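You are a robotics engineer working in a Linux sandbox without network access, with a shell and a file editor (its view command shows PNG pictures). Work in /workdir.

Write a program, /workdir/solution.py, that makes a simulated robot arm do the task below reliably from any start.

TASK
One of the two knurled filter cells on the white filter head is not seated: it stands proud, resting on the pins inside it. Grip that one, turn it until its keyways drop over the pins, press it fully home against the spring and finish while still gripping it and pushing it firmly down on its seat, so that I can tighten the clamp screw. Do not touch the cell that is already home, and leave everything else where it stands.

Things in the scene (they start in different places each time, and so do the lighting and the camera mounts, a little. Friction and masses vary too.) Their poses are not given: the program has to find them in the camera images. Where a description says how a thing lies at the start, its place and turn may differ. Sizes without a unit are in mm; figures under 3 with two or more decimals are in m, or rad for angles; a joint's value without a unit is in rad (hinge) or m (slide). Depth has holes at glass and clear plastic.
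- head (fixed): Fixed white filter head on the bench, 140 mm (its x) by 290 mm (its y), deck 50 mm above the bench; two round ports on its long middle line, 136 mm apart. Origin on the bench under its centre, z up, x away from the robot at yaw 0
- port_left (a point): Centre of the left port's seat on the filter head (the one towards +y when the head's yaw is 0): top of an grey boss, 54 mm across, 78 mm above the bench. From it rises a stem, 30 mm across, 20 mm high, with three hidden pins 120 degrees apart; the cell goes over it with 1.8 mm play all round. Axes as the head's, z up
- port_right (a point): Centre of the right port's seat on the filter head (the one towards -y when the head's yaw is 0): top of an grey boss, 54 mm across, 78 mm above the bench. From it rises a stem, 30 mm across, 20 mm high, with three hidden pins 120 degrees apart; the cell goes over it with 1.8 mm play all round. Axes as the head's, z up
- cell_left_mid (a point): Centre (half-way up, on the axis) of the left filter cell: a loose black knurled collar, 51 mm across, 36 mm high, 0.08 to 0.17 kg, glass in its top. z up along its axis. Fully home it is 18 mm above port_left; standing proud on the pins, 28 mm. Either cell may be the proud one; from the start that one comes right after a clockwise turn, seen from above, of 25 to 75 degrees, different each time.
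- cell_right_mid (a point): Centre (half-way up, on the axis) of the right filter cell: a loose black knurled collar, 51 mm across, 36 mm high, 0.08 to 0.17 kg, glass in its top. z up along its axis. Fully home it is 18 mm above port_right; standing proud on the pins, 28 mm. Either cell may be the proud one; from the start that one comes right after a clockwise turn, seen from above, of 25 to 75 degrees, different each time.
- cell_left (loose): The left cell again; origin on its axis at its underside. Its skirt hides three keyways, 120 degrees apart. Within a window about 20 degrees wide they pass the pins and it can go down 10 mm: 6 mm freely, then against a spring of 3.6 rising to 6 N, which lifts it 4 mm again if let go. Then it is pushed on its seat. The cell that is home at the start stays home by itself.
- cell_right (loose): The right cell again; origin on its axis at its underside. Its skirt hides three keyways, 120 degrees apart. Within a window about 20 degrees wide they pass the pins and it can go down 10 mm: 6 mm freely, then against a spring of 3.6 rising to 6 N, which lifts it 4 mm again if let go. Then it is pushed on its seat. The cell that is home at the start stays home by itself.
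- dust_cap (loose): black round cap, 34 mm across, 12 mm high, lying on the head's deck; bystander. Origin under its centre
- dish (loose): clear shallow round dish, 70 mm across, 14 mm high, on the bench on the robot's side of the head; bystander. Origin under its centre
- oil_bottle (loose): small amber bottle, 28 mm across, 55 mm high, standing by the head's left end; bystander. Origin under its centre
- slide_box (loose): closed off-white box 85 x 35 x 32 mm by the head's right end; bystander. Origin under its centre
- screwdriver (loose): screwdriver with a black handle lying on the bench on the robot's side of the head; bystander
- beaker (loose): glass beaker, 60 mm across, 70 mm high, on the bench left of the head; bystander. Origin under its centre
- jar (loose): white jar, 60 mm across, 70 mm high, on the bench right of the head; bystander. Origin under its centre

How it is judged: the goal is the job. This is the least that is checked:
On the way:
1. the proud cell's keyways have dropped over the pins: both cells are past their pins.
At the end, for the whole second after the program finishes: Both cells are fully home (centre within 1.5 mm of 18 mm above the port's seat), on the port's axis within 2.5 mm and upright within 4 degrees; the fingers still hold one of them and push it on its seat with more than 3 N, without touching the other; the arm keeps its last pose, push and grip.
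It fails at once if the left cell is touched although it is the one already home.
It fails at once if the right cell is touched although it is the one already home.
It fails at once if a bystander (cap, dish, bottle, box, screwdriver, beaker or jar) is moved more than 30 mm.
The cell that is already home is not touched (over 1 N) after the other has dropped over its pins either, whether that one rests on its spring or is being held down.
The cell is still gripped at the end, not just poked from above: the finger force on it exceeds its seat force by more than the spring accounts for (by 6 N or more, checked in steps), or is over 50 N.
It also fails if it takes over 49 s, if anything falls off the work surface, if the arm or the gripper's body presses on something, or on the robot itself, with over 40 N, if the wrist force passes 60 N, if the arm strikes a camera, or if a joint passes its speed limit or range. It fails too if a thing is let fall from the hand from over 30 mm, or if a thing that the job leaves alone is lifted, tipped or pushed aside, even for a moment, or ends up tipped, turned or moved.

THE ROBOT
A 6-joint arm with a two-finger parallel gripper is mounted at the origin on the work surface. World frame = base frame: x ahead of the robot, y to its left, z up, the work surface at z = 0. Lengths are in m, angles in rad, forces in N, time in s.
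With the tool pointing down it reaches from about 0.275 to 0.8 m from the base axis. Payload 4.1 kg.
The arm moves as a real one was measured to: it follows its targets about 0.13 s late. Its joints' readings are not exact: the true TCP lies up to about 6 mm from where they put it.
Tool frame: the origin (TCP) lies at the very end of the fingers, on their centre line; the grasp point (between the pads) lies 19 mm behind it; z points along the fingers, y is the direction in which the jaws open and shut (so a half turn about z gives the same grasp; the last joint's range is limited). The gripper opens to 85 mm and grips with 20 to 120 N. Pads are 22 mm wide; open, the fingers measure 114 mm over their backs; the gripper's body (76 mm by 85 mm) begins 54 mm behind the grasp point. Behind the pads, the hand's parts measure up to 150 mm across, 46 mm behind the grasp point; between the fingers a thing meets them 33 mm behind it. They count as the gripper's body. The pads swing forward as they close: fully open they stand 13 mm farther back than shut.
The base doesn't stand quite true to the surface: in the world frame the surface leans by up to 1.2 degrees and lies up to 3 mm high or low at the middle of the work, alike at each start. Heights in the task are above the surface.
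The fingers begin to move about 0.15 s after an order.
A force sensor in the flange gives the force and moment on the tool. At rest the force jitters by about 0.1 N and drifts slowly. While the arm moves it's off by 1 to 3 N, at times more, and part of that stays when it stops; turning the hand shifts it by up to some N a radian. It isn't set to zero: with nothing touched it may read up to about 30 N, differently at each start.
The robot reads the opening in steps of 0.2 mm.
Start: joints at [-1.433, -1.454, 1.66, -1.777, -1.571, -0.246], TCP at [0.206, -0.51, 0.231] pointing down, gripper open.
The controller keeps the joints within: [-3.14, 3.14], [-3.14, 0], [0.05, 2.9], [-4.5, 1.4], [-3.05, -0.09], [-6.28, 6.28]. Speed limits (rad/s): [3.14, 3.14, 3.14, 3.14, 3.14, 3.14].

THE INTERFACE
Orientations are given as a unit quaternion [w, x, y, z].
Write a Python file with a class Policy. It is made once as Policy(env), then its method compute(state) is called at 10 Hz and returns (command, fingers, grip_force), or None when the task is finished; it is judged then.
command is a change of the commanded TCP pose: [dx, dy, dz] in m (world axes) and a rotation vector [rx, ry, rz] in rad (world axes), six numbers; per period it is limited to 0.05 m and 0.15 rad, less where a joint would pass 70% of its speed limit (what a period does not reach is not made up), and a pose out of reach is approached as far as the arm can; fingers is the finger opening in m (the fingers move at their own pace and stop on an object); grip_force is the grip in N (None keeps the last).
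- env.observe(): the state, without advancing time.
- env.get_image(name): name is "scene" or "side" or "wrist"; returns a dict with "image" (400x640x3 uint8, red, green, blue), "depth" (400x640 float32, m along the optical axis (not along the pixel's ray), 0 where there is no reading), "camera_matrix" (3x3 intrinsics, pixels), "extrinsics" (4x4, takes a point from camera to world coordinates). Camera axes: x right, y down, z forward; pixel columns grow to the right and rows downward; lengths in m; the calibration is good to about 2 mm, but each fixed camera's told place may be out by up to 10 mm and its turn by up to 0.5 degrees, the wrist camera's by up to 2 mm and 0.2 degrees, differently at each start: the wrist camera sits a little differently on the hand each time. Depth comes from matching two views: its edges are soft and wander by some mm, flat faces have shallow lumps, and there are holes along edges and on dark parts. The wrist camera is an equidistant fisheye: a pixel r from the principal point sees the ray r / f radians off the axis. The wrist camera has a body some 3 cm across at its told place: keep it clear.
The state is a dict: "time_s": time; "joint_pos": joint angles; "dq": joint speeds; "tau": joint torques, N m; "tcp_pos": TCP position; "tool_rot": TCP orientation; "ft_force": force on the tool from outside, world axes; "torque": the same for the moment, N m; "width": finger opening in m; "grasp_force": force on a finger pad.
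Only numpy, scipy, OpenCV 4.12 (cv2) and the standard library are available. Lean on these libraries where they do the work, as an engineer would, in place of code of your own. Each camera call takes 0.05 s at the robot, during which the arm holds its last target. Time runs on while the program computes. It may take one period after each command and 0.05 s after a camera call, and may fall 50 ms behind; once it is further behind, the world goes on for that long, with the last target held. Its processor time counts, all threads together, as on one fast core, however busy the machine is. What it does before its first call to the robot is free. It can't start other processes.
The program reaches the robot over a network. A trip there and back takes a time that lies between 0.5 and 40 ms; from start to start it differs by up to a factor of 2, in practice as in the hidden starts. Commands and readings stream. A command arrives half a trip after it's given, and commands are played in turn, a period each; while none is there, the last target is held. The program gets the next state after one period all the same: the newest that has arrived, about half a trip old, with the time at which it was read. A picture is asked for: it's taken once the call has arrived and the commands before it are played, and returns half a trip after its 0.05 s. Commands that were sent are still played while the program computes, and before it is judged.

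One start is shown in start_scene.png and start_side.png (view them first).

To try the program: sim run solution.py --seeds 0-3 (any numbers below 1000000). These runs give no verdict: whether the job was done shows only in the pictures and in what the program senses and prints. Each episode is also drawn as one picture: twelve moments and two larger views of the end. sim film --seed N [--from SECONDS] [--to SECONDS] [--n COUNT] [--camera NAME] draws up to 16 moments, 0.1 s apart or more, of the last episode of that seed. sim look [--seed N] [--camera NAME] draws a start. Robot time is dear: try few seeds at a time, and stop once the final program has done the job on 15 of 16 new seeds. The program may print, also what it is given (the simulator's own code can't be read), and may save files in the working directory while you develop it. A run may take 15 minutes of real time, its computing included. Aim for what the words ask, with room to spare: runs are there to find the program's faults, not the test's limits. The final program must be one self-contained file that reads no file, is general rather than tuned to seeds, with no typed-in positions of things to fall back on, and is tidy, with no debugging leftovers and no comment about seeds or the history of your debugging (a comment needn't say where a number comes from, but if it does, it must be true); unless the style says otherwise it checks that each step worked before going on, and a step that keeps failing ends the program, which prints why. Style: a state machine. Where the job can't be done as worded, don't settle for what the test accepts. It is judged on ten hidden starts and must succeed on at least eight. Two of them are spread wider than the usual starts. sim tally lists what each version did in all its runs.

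View /workdir/start_scene.png

View /workdir/start_side.png

```bash
cd /workdir; ls -la; sim --help; sim run --help; sim look --help; sim film --help; nproc; python3 -V
```

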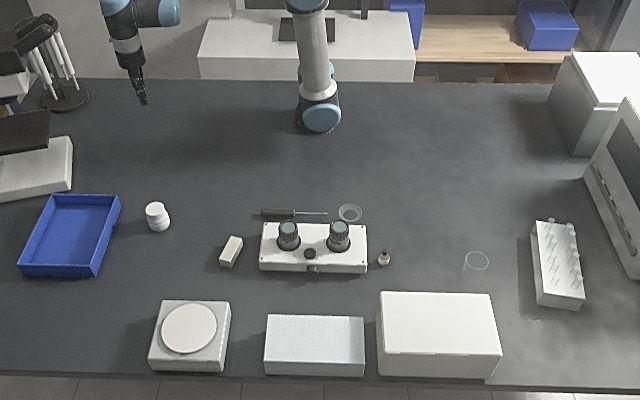

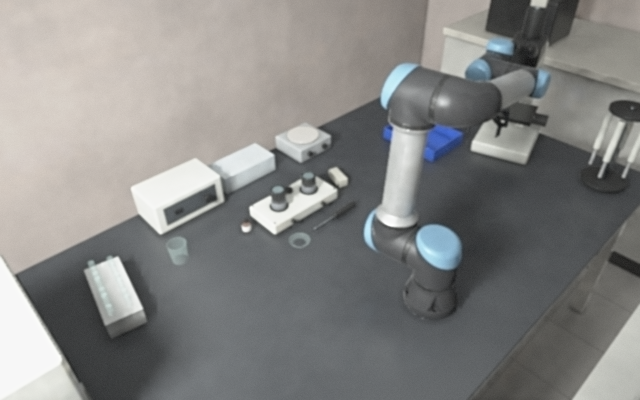

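```text
total 656
drwxr-xr-x  3 agent agent   4096 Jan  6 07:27 .
drwxr-xr-x 23 root  root    4096 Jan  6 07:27 ..
drwxr-xr-x  2 agent agent   4096 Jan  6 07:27 pics
-rw-r--r--  1 agent agent 351864 Jan  1  1970 start_scene.png
-rw-r--r--  1 agent agent 304375 Jan  1  1970 start_side.png
usage: sim [-h] {run,look,film,tally} ...

positional arguments:
  {run,look,film,tally}

options:
  -h, --help            show this help message and exit
usage: sim run [-h] [--seeds SEEDS] [--film] program

positional arguments:
  program

options:
  -h, --help     show this help message and exit
  --seeds SEEDS
  --film
usage: sim look [-h] [--seed SEED] [--camera CAMERA]

options:
  -h, --help       show this help message and exit
  --seed SEED
  --camera CAMERA
usage: sim film [-h] [--seed SEED] [--from START] [--to STOP] [--n N]
                [--camera CAMERA]

options:
  -h, --help       show this help message and exit
  --seed SEED
  --from START
  --to STOP
  --n N
  --camera CAMERA
4
Python 3.13.15
```

```bash
cd /workdir; mkdir -p dev data; cat > dev/grab.py <<'E'
import numpy as np, pickle, time
class Policy:
    def __init__(s, env):
        s.env=env
    def compute(s, st):
        d={n:s.env.get_image(n) for n in ("scene","side","wrist")}
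        d['st']=st
        print(st)
        for n in ("scene","side","wrist"): print(n,d[n]['camera_matrix'],d[n]['extrinsics'])
        pickle.dump(d,open('/workdir/data/start_%d.pkl'%(time.time()*1000),'wb'))
        return None
E
sim run dev/grab.py --seeds 0-2; ls data pics; python3 -c "import matplotlib, cv2, scipy; print('ok')"
```

```text
seed 0: ran (1.48 s)
  peaks (forces smoothed over 0.04 s; joint_speed as a share of its limit): {'wrist_N': 0.03, 'joint_speed': 0.0}
  printed:
    {'time_s': 0.0, 'joint_pos': array([-1.4331  , -1.4535  ,  1.660008, -1.777296, -1.5708  , -0.246108]), 'dq': array([ 0.00058142, -0.00036456, -0.00199672, -0.00107429, -0.00167336,
           -0.00042209]), 'tau': array([-5.39765584e-01, -2.71953781e+01, -2.27728518e+01, -2.54502511e+00,
           -2.08670135e-02,  3.24085432e-03]), 'tcp_pos': array([ 0.20594678, -0.50996387,  0.23130186]), 'tool_rot': array([-1.87273917e-06,  8.28990567e-01, -5.59262586e-01, -4.14726841e-06]), 'ft_force': array([  8.65019621,  16.19001679, -27.09048611]), 'torque': array([ 0.52476302, -0.03647149,  0.14640907]), 'grasp_force': 0.0, 'width': 0.085306}
    scene [[531.32371894   0.         306.41335345]
     [  0.         531.32371894 199.91097135]
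     [  0.           0.           1.        ]] [[-0.05697281  0.76345772 -0.64334004  1.44157416]
     [ 0.9980892   0.0589918  -0.01838251  0.01301479]
     [ 0.02391752 -0.64315805 -0.76535983  1.23273388]
     [ 0.          0.          0.          1.        ]]
    side [[492.92089192   0.         316.96126243]
     [  0.         492.92089192 196.27454462]
     [  0.           0.           1.        ]] [[-0.67277943 -0.4540064   0.58416267 -0.48555801]
     [-0.73983306  0.41696356 -0.52800419  0.85307521]
     [-0.00385726 -0.78741322 -0.61641345  1.10424851]
     [ 0.          0.          0.          1.        ]]
    wrist [[309.70691629   0.         321.13564132]
     [  0.         309.70691629 203.22586489]
     [  0.           0.           1.        ]] [[-9.27625091e-01 -3.58145885e-01 -1.06034028e-01  2.11777996e-01]
     [-3.73512543e-01  8.89662129e-01  2.62658859e-01 -5.85995473e-01]
     [ 2.64270016e-04  2.83253988e-01 -9.59044894e-01  3.74978467e-01]
     [ 0.00000000e+00  0.00000000e+00  0.00000000e+00  1.00000000e+00]]
seed 1: ran (1.47 s)
  peaks (forces smoothed over 0.04 s; joint_speed as a share of its limit): {'wrist_N': 0.03, 'joint_speed': 0.0}
  printed:
    {'time_s': 0.0, 'joint_pos': array([-1.4331  , -1.4535  ,  1.659996, -1.777296, -1.5708  , -0.246096]), 'dq': array([-0.00082341,  0.00062575, -0.0016971 , -0.00031334,  0.00223585,
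            0.00135048]), 'tau': array([-5.38031950e-01, -2.72058613e+01, -2.27688951e+01, -2.54383787e+00,
           -1.20328036e-02,  7.48778198e-03]), 'tcp_pos': array([ 0.20594736, -0.50996808,  0.23130766]), 'tool_rot': array([ 2.59353416e-06,  8.28987211e-01, -5.59267560e-01, -1.40706936e-07]), 'ft_force': array([  2.29059953, -15.74503531,  -6.99402904]), 'torque': array([0.04124376, 0.0028239 , 0.01660293]), 'grasp_force': 0.0, 'width': 0.085306}
    scene [[531.32371894   0.         306.41335345]
     [  0.         531.32371894 199.91097135]
     [  0.           0.           1.        ]] [[-3.01613645e-02  7.58040537e-01 -6.51509660e-01  1.44648863e+00]
     [ 9.99249791e-01  3.87086755e-02 -1.22176552e-03 -6.56275542e-03]
     [ 2.42929282e-02 -6.51057742e-01 -7.58639355e-01  1.19025794e+00]
     [ 0.00000000e+00  0.00000000e+00  0.00000000e+00  1.00000000e+00]]
    side [[492.92089192   0.         316.96126243]
     [  0.         492.92089192 196.27454462]
     [  0.           0.           1.        ]] [[-0.6936378  -0.42679449  0.58026982 -0.48601815]
     [-0.7195222   0.44852281 -0.53020288  0.86675163]
     [-0.03397658 -0.78528578 -0.61820049  1.11936153]
     [ 0.          0.          0.          1.        ]]
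    wrist [[309.70691629   0.         321.13564132]
     [  0.         309.70691629 203.22586489]
     [  0.           0.           1.        ]] [[-9.27625078e-01 -3.58145904e-01 -1.06034078e-01  2.11775809e-01]
     [-3.73512575e-01  8.89662143e-01  2.62658765e-01 -5.85996150e-01]
     [ 2.64344093e-04  2.83253919e-01 -9.59044914e-01  3.74979097e-01]
     [ 0.00000000e+00  0.00000000e+00  0.00000000e+00  1.00000000e+00]]
seed 2: ran (1.47 s)
  peaks (forces smoothed over 0.04 s; joint_speed as a share of its limit): {'wrist_N': 0.03, 'joint_speed': 0.0}
  printed:
    {'time_s': 0.0, 'joint_pos': array([-1.4331  , -1.4535  ,  1.659996, -1.777296, -1.5708  , -0.246096]), 'dq': array([-0.00107675, -0.00064262,  0.00132954,  0.00050418,  0.00125149,
           -0.00191587]), 'tau': array([-5.39736864e-01, -2.72129083e+01, -2.27731643e+01, -2.54518448e+00,
           -2.01416064e-02, -5.71564601e-03]), 'tcp_pos': array([ 0.20594736, -0.50996808,  0.23130766]), 'tool_rot': array([ 2.59353416e-06,  8.28987211e-01, -5.59267560e-01, -1.40706936e-07]), 'ft_force': array([ -0.65064777,  -5.74445367, -23.33098725]), 'torque': array([ 0.14611154, -0.34752939,  0.08237606]), 'grasp_force': 0.0, 'width': 0.085306}
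    scene [[531.32371894   0.         306.41335345]
     [  0.         531.32371894 199.91097135]
     [  0.           0.           1.        ]] [[-0.05538778  0.76250342 -0.64460897  1.45976709]
     [ 0.99845578  0.04505943 -0.03249145  0.02267914]
     [ 0.00427087 -0.64541318 -0.7638217   1.21485451]
     [ 0.          0.          0.          1.        ]]
    side [[492.92089192   0.         316.96126243]
     [  0.         492.92089192 196.27454462]
     [  0.           0.           1.        ]] [[-0.67880534 -0.44243105  0.58607004 -0.48884567]
     [-0.73410215  0.42822586 -0.52698828  0.87279217]
     [-0.01781437 -0.78795773 -0.61547158  1.1418986 ]
     [ 0.          0.          0.          1.        ]]
    wrist [[309.70691629   0.         321.13564132]
     [  0.         309.70691629 203.22586489]
     [  0.           0.           1.        ]] [[-9.27625078e-01 -3.58145904e-01 -1.06034078e-01  2.11775419e-01]
     [-3.73512575e-01  8.89662143e-01  2.62658765e-01 -5.85996861e-01]
     [ 2.64344093e-04  2.83253919e-01 -9.59044914e-01  3.74978824e-01]
     [ 0.00000000e+00  0.00000000e+00  0.00000000e+00  1.00000000e+00]]
3 run
data:
start_1799220733391.pkl
start_1799220733679.pkl
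start_1799220733703.pkl

pics:
Traceback (most recent call last):
  File "<string>", line 1, in <module>
    import matplotlib, cv2, scipy; print('ok')
    ^^^^^^^^^^^^^^^^^^^^^^^^^^^^^
ModuleNotFoundError: No module named 'matplotlib'
```

```bash
cd /workdir; cat > dev/v.py <<'E'
import numpy as np, pickle, cv2, glob
def cloud(im, fish=False):
    d=im['depth'];K=im['camera_matrix'];T=im['extrinsics']
    v,u=np.mgrid[:400,:640]
    x=(u-K[0,2])/K[0,0];y=(v-K[1,2])/K[1,1]
    if fish:
        r=np.hypot(x,y)+1e-9;s=np.tan(r)/r;x=x*s;y=y*s
    P=np.dstack([x*d,y*d,d])@T[:3,:3].T+T[:3,3]
    P[d<=0]=np.nan
    return P
def col(z,a,b):
    c=cv2.applyColorMap((np.clip(np.nan_to_num((z-a)/(b-a)),0,1)*255).astype('u1'),cv2.COLORMAP_TURBO);c[np.isnan(z)]=0;return c
if __name__=='__main__':
    rows=[]
    for f in sorted(glob.glob('data/start*')):
        d=pickle.load(open(f,'rb'))
        r=[]
        for n,(a,b,c,e) in (('scene',(180,305,210,410)),('side',(140,265,200,400))):
            P=cloud(d[n])
            r+=[cv2.resize(x[a:b,c:e],None,fx=2.4,fy=2.4,interpolation=0) for x in (d[n]['image'][...,::-1],col(P[...,2],-.01,.13))]
        rows.append(np.hstack(r))
    cv2.imwrite('a.png',np.vstack(rows))
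    cv2.imwrite('b.png',np.hstack([d['wrist']['image'][...,::-1],col(np.where(d['wrist']['depth']>0,d['wrist']['depth'],np.nan),0,.5)]))
E
python3 dev/v.py
```

View /workdir/a.png

View /workdir/b.png

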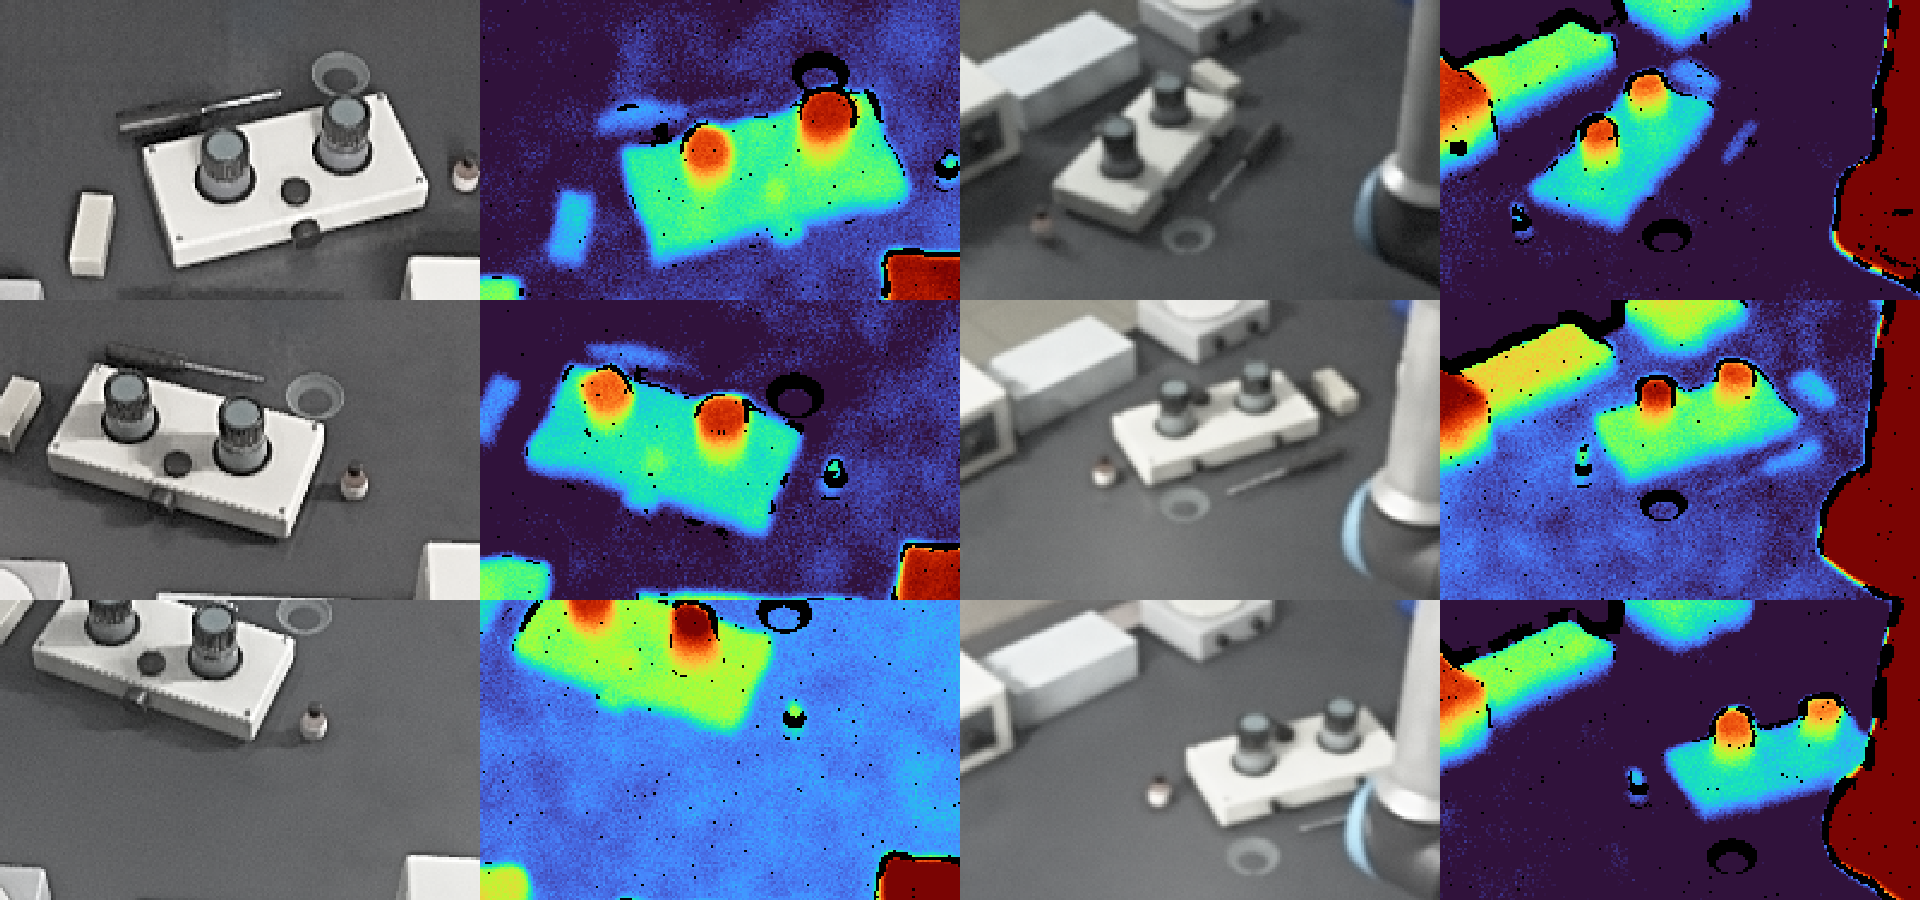

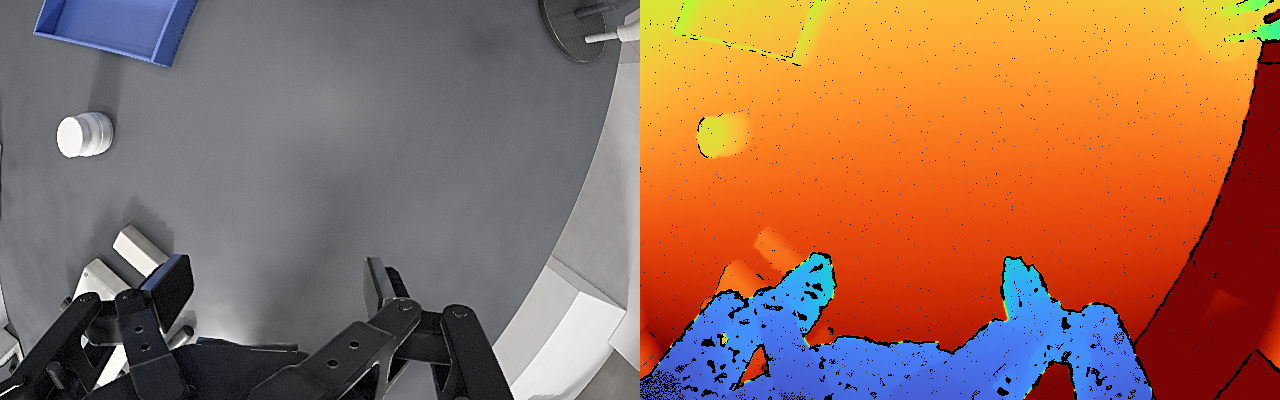

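```bash
cd /workdir; cat > dev/survey.py <<'E'
import numpy as np, pickle, time, cv2, itertools
from scipy.spatial.transform import Rotation as R
from scipy import ndimage
def cloud(im, fish=False):
    d=im['depth'];K=im['camera_matrix'];T=im['extrinsics']
    v,u=np.mgrid[:400,:640]
    x=(u-K[0,2])/K[0,0];y=(v-K[1,2])/K[1,1]
    if fish:
        r=np.hypot(x,y)+1e-9;s=np.tan(r)/r;x=x*s;y=y*s
    P=np.dstack([x*d,y*d,d])@T[:3,:3].T+T[:3,3]
    P[d<=0]=np.nan
    return P
def pair(P):
    ok=(np.hypot(P[...,0],P[...,1])<.85)&(P[...,0]>.2)
    b=P[ok&(abs(P[...,2])<.035)][::7]
    for t in (.03,.012,.006):
        c=np.linalg.lstsq(np.c_[b[:,:2],np.ones(len(b))],b[:,2],rcond=None)[0]
        b=b[abs(b[:,:2]@c[:2]+c[2]-b[:,2])<t]
    h=P[...,2]-P[...,:2]@c[:2]-c[2]
    l,n=ndimage.label(ok&(h>.095)&(h<.15))
    C=[]
    for i in range(1,n+1):
        p=P[l==i]
        if len(p)>40 and p[:,:2].std(0).max()<.025:
            hh=h[l==i];t=hh>np.percentile(hh,60)
            C.append(np.r_[p[t,:2].mean(0),np.median(hh[t])])
    print(c,C)
    return min(itertools.combinations(C,2),key=lambda ab:abs(np.linalg.norm(ab[0][:2]-ab[1][:2])-.136))
def down(yaw): return R.from_euler('z',yaw)*R.from_euler('x',np.pi)
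class Policy:
    def __init__(s, env):
        s.env=env;s.g=None
    def compute(s, st):
        s.st=st
        if s.g is None:
            s.p=st['tcp_pos'].copy();s.r=R.from_quat(st['tool_rot'],scalar_first=True);s.g=s.run()
        return next(s.g,None)
    def go(s,p,yaw):
        dp=p-s.p;dr=(down(yaw)*s.r.inv()).as_rotvec()
        n=int(max(np.linalg.norm(dp)/.025,np.linalg.norm(dr)/.08,4)*1.5)
        f=np.diff((1-np.cos(np.linspace(0,np.pi,n+1)))/2)
        for k in f: yield np.r_[dp*k,dr*k],.085,None
        s.p=p;s.r=down(yaw)
        for k in range(5): yield np.zeros(6),.085,None
        print(s.st['time_s'],s.st['tcp_pos']-p,s.st['ft_force'],s.st['joint_pos'])
    def run(s):
        D={n:s.env.get_image(n) for n in ('scene','side')}
        a,b=pair(cloud(D['scene']));print(a,b)
        D['w']=[]
        def snap(): D['w'].append((s.env.get_image('wrist'),s.st))
        m=(a+b)/2;d=a-b;d*=np.sign(d[1]);yaw=np.arctan2(-d[0],d[1])
        yield from s.go(np.r_[m[:2]-.03*np.array([np.cos(yaw),np.sin(yaw)]),.2],yaw);snap();snap()
        c=a if a[2]>b[2] else b
        for y in (-1.57,0,1.57):
            yield from s.go(np.r_[c[:2],.16],yaw+y);snap()
        yield from s.go(np.r_[c[:2],.14],yaw+.8);snap()
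        pickle.dump(D,open('/workdir/data/sv_%d.pkl'%(time.time()*1000),'wb'))
E
sim run dev/survey.py --seeds 3-5; cat > dev/v2.py <<'E'
from v import *
import sys
f=sorted(glob.glob('data/sv*'))[int(sys.argv[1])]
D=pickle.load(open(f,'rb'))
rows=[]
for im,st in [D['w'][i] for i in (0,3,5)]:
    z=cloud(im,True)[...,2]
    rows.append(np.hstack([im['image'][...,::-1],col(z,-.01,.14),col(z,.10,.135)]))
cv2.imwrite('a.png',np.vstack(rows))
E
python3 dev/v2.py 0
```

View /workdir/a.png

```text
seed 3: ran (17.71 s)
  peaks (forces smoothed over 0.04 s; joint_speed as a share of its limit): {'wrist_N': 0.35, 'joint_speed': 0.3}
  printed:
    [ 0.01086213  0.01239435 -0.00835656] [array([0.45950297, 0.07566176, 0.12496935]), array([ 0.47044017, -0.05814848,  0.11212882])]
    [0.45950297 0.07566176 0.12496935] [ 0.47044017 -0.05814848  0.11212882]
    3.9167 [-4.01794345e-07 -3.18478185e-06 -2.32539149e-06] [ 5.15274528 -0.24196008 -0.09329514] [-0.298548 -1.71786   2.002332 -1.855272 -1.5708   -0.3801  ]
    7.4417 [-2.86591345e-07 -1.18490015e-06 -1.68767976e-06] [ 7.66533661 -1.35386331  0.59376951] [-0.128676 -1.604532  2.009268 -1.975536 -1.5708    1.359756]
    10.9083 [-2.86591345e-07 -1.18490015e-06 -1.68767976e-06] [ 5.68173914 -0.17095775  0.5286464 ] [-0.128676 -1.604532  2.009268 -1.975536 -1.5708   -0.210228]
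    14.375 [ 9.86505465e-08  2.07340264e-06 -7.03961150e-06] [ 5.08567433 -1.40623897  0.47332893] [-0.128676 -1.60452   2.009268 -1.975536 -1.570788 -1.780224]
    16.3417 [-3.51285161e-08 -1.21743716e-06  1.29666441e-06] [ 5.02894242 -1.28974255  0.54030839] [-0.128676 -1.582536  2.04408  -2.032344 -1.5708   -1.010256]
seed 4: ran (18.62 s)
  peaks (forces smoothed over 0.04 s; joint_speed as a share of its limit): {'wrist_N': 0.27, 'joint_speed': 0.28}
  printed:
    [0.0042069  0.01479585 0.00681729] [array([0.57834187, 0.01358258, 0.11143423]), array([0.62074921, 0.14042666, 0.12158477])]
    [0.57834187 0.01358258 0.11143423] [0.62074921 0.14042666 0.12158477]
    4.825 [-2.21179928e-06 -1.15264154e-08 -5.62085489e-06] [-16.36729025  -3.06830171  -5.88902423] [-0.083772 -1.370664  1.644804 -1.844928 -1.5708    0.23886 ]
    8.3583 [-3.40269766e-06  7.30192470e-07 -4.68548930e-06] [-19.27633173   1.89191093  -5.90949679] [ 0.010344 -1.206972  1.536324 -1.90014  -1.5708    1.902972]
    11.825 [-3.40269766e-06  7.30192470e-07 -4.68548930e-06] [-16.69359435  -2.71545045  -5.46080684] [ 0.010344 -1.206972  1.536324 -1.90014  -1.5708    0.332988]
    15.2833 [1.39923588e-06 7.79865443e-07 9.65682189e-07] [-12.21079348  -0.86336392  -5.4220869 ] [ 0.010344 -1.206972  1.536312 -1.90014  -1.5708   -1.237008]
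    17.25 [-7.75718715e-07  7.57366910e-07 -5.59758831e-06] [-14.27811519  -2.51660994  -5.24666457] [ 0.010344 -1.190688  1.567584 -1.947684 -1.5708   -0.46704 ]
seed 5: ran (18.19 s)
  peaks (forces smoothed over 0.04 s; joint_speed as a share of its limit): {'wrist_N': 0.3, 'joint_speed': 0.27}
  printed:
    [ 0.00540536  0.01253179 -0.00198703] [array([ 0.58666363, -0.04829827,  0.11936728]), array([0.61253306, 0.08481382, 0.10989086])]
    [ 0.58666363 -0.04829827  0.11936728] [0.61253306 0.08481382 0.10989086]
    4.4167 [ 1.72976282e-07  3.32514967e-06 -4.97173043e-06] [  2.0434865  -21.89798274  -3.2774434 ] [-0.194988 -1.386912  1.664544 -1.84842  -1.5708   -0.003036]
    7.9417 [-2.07715171e-06  2.63110715e-06 -6.30111858e-06] [  5.37554327 -18.86604573  -3.81937918] [-0.311796 -1.315416  1.682868 -1.93824  -1.570788  1.450152]
    11.4083 [-1.47524217e-06 -1.00989371e-06 -1.91112824e-06] [  2.5811907  -20.81255078  -3.45521832] [-0.311796 -1.315416  1.682856 -1.938228 -1.5708   -0.11982 ]
    14.8667 [-3.51046372e-06  3.42579819e-06 -6.30109448e-06] [  3.55939259 -24.42695795  -3.58488817] [-0.311784 -1.315416  1.682868 -1.93824  -1.570812 -1.689816]
    16.825 [-3.40456620e-06  6.83865459e-06 -7.75991638e-06] [  3.08967515 -23.4650455   -2.95330853] [-0.311784 -1.297272  1.71438  -1.987884 -1.5708   -0.919848]
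seed 3 drawn, picture: /workdir/pics/film_6_3.png
seed 4 drawn, picture: /workdir/pics/film_6_4.png
seed 5 drawn, picture: /workdir/pics/film_6_5.png
3 run
```

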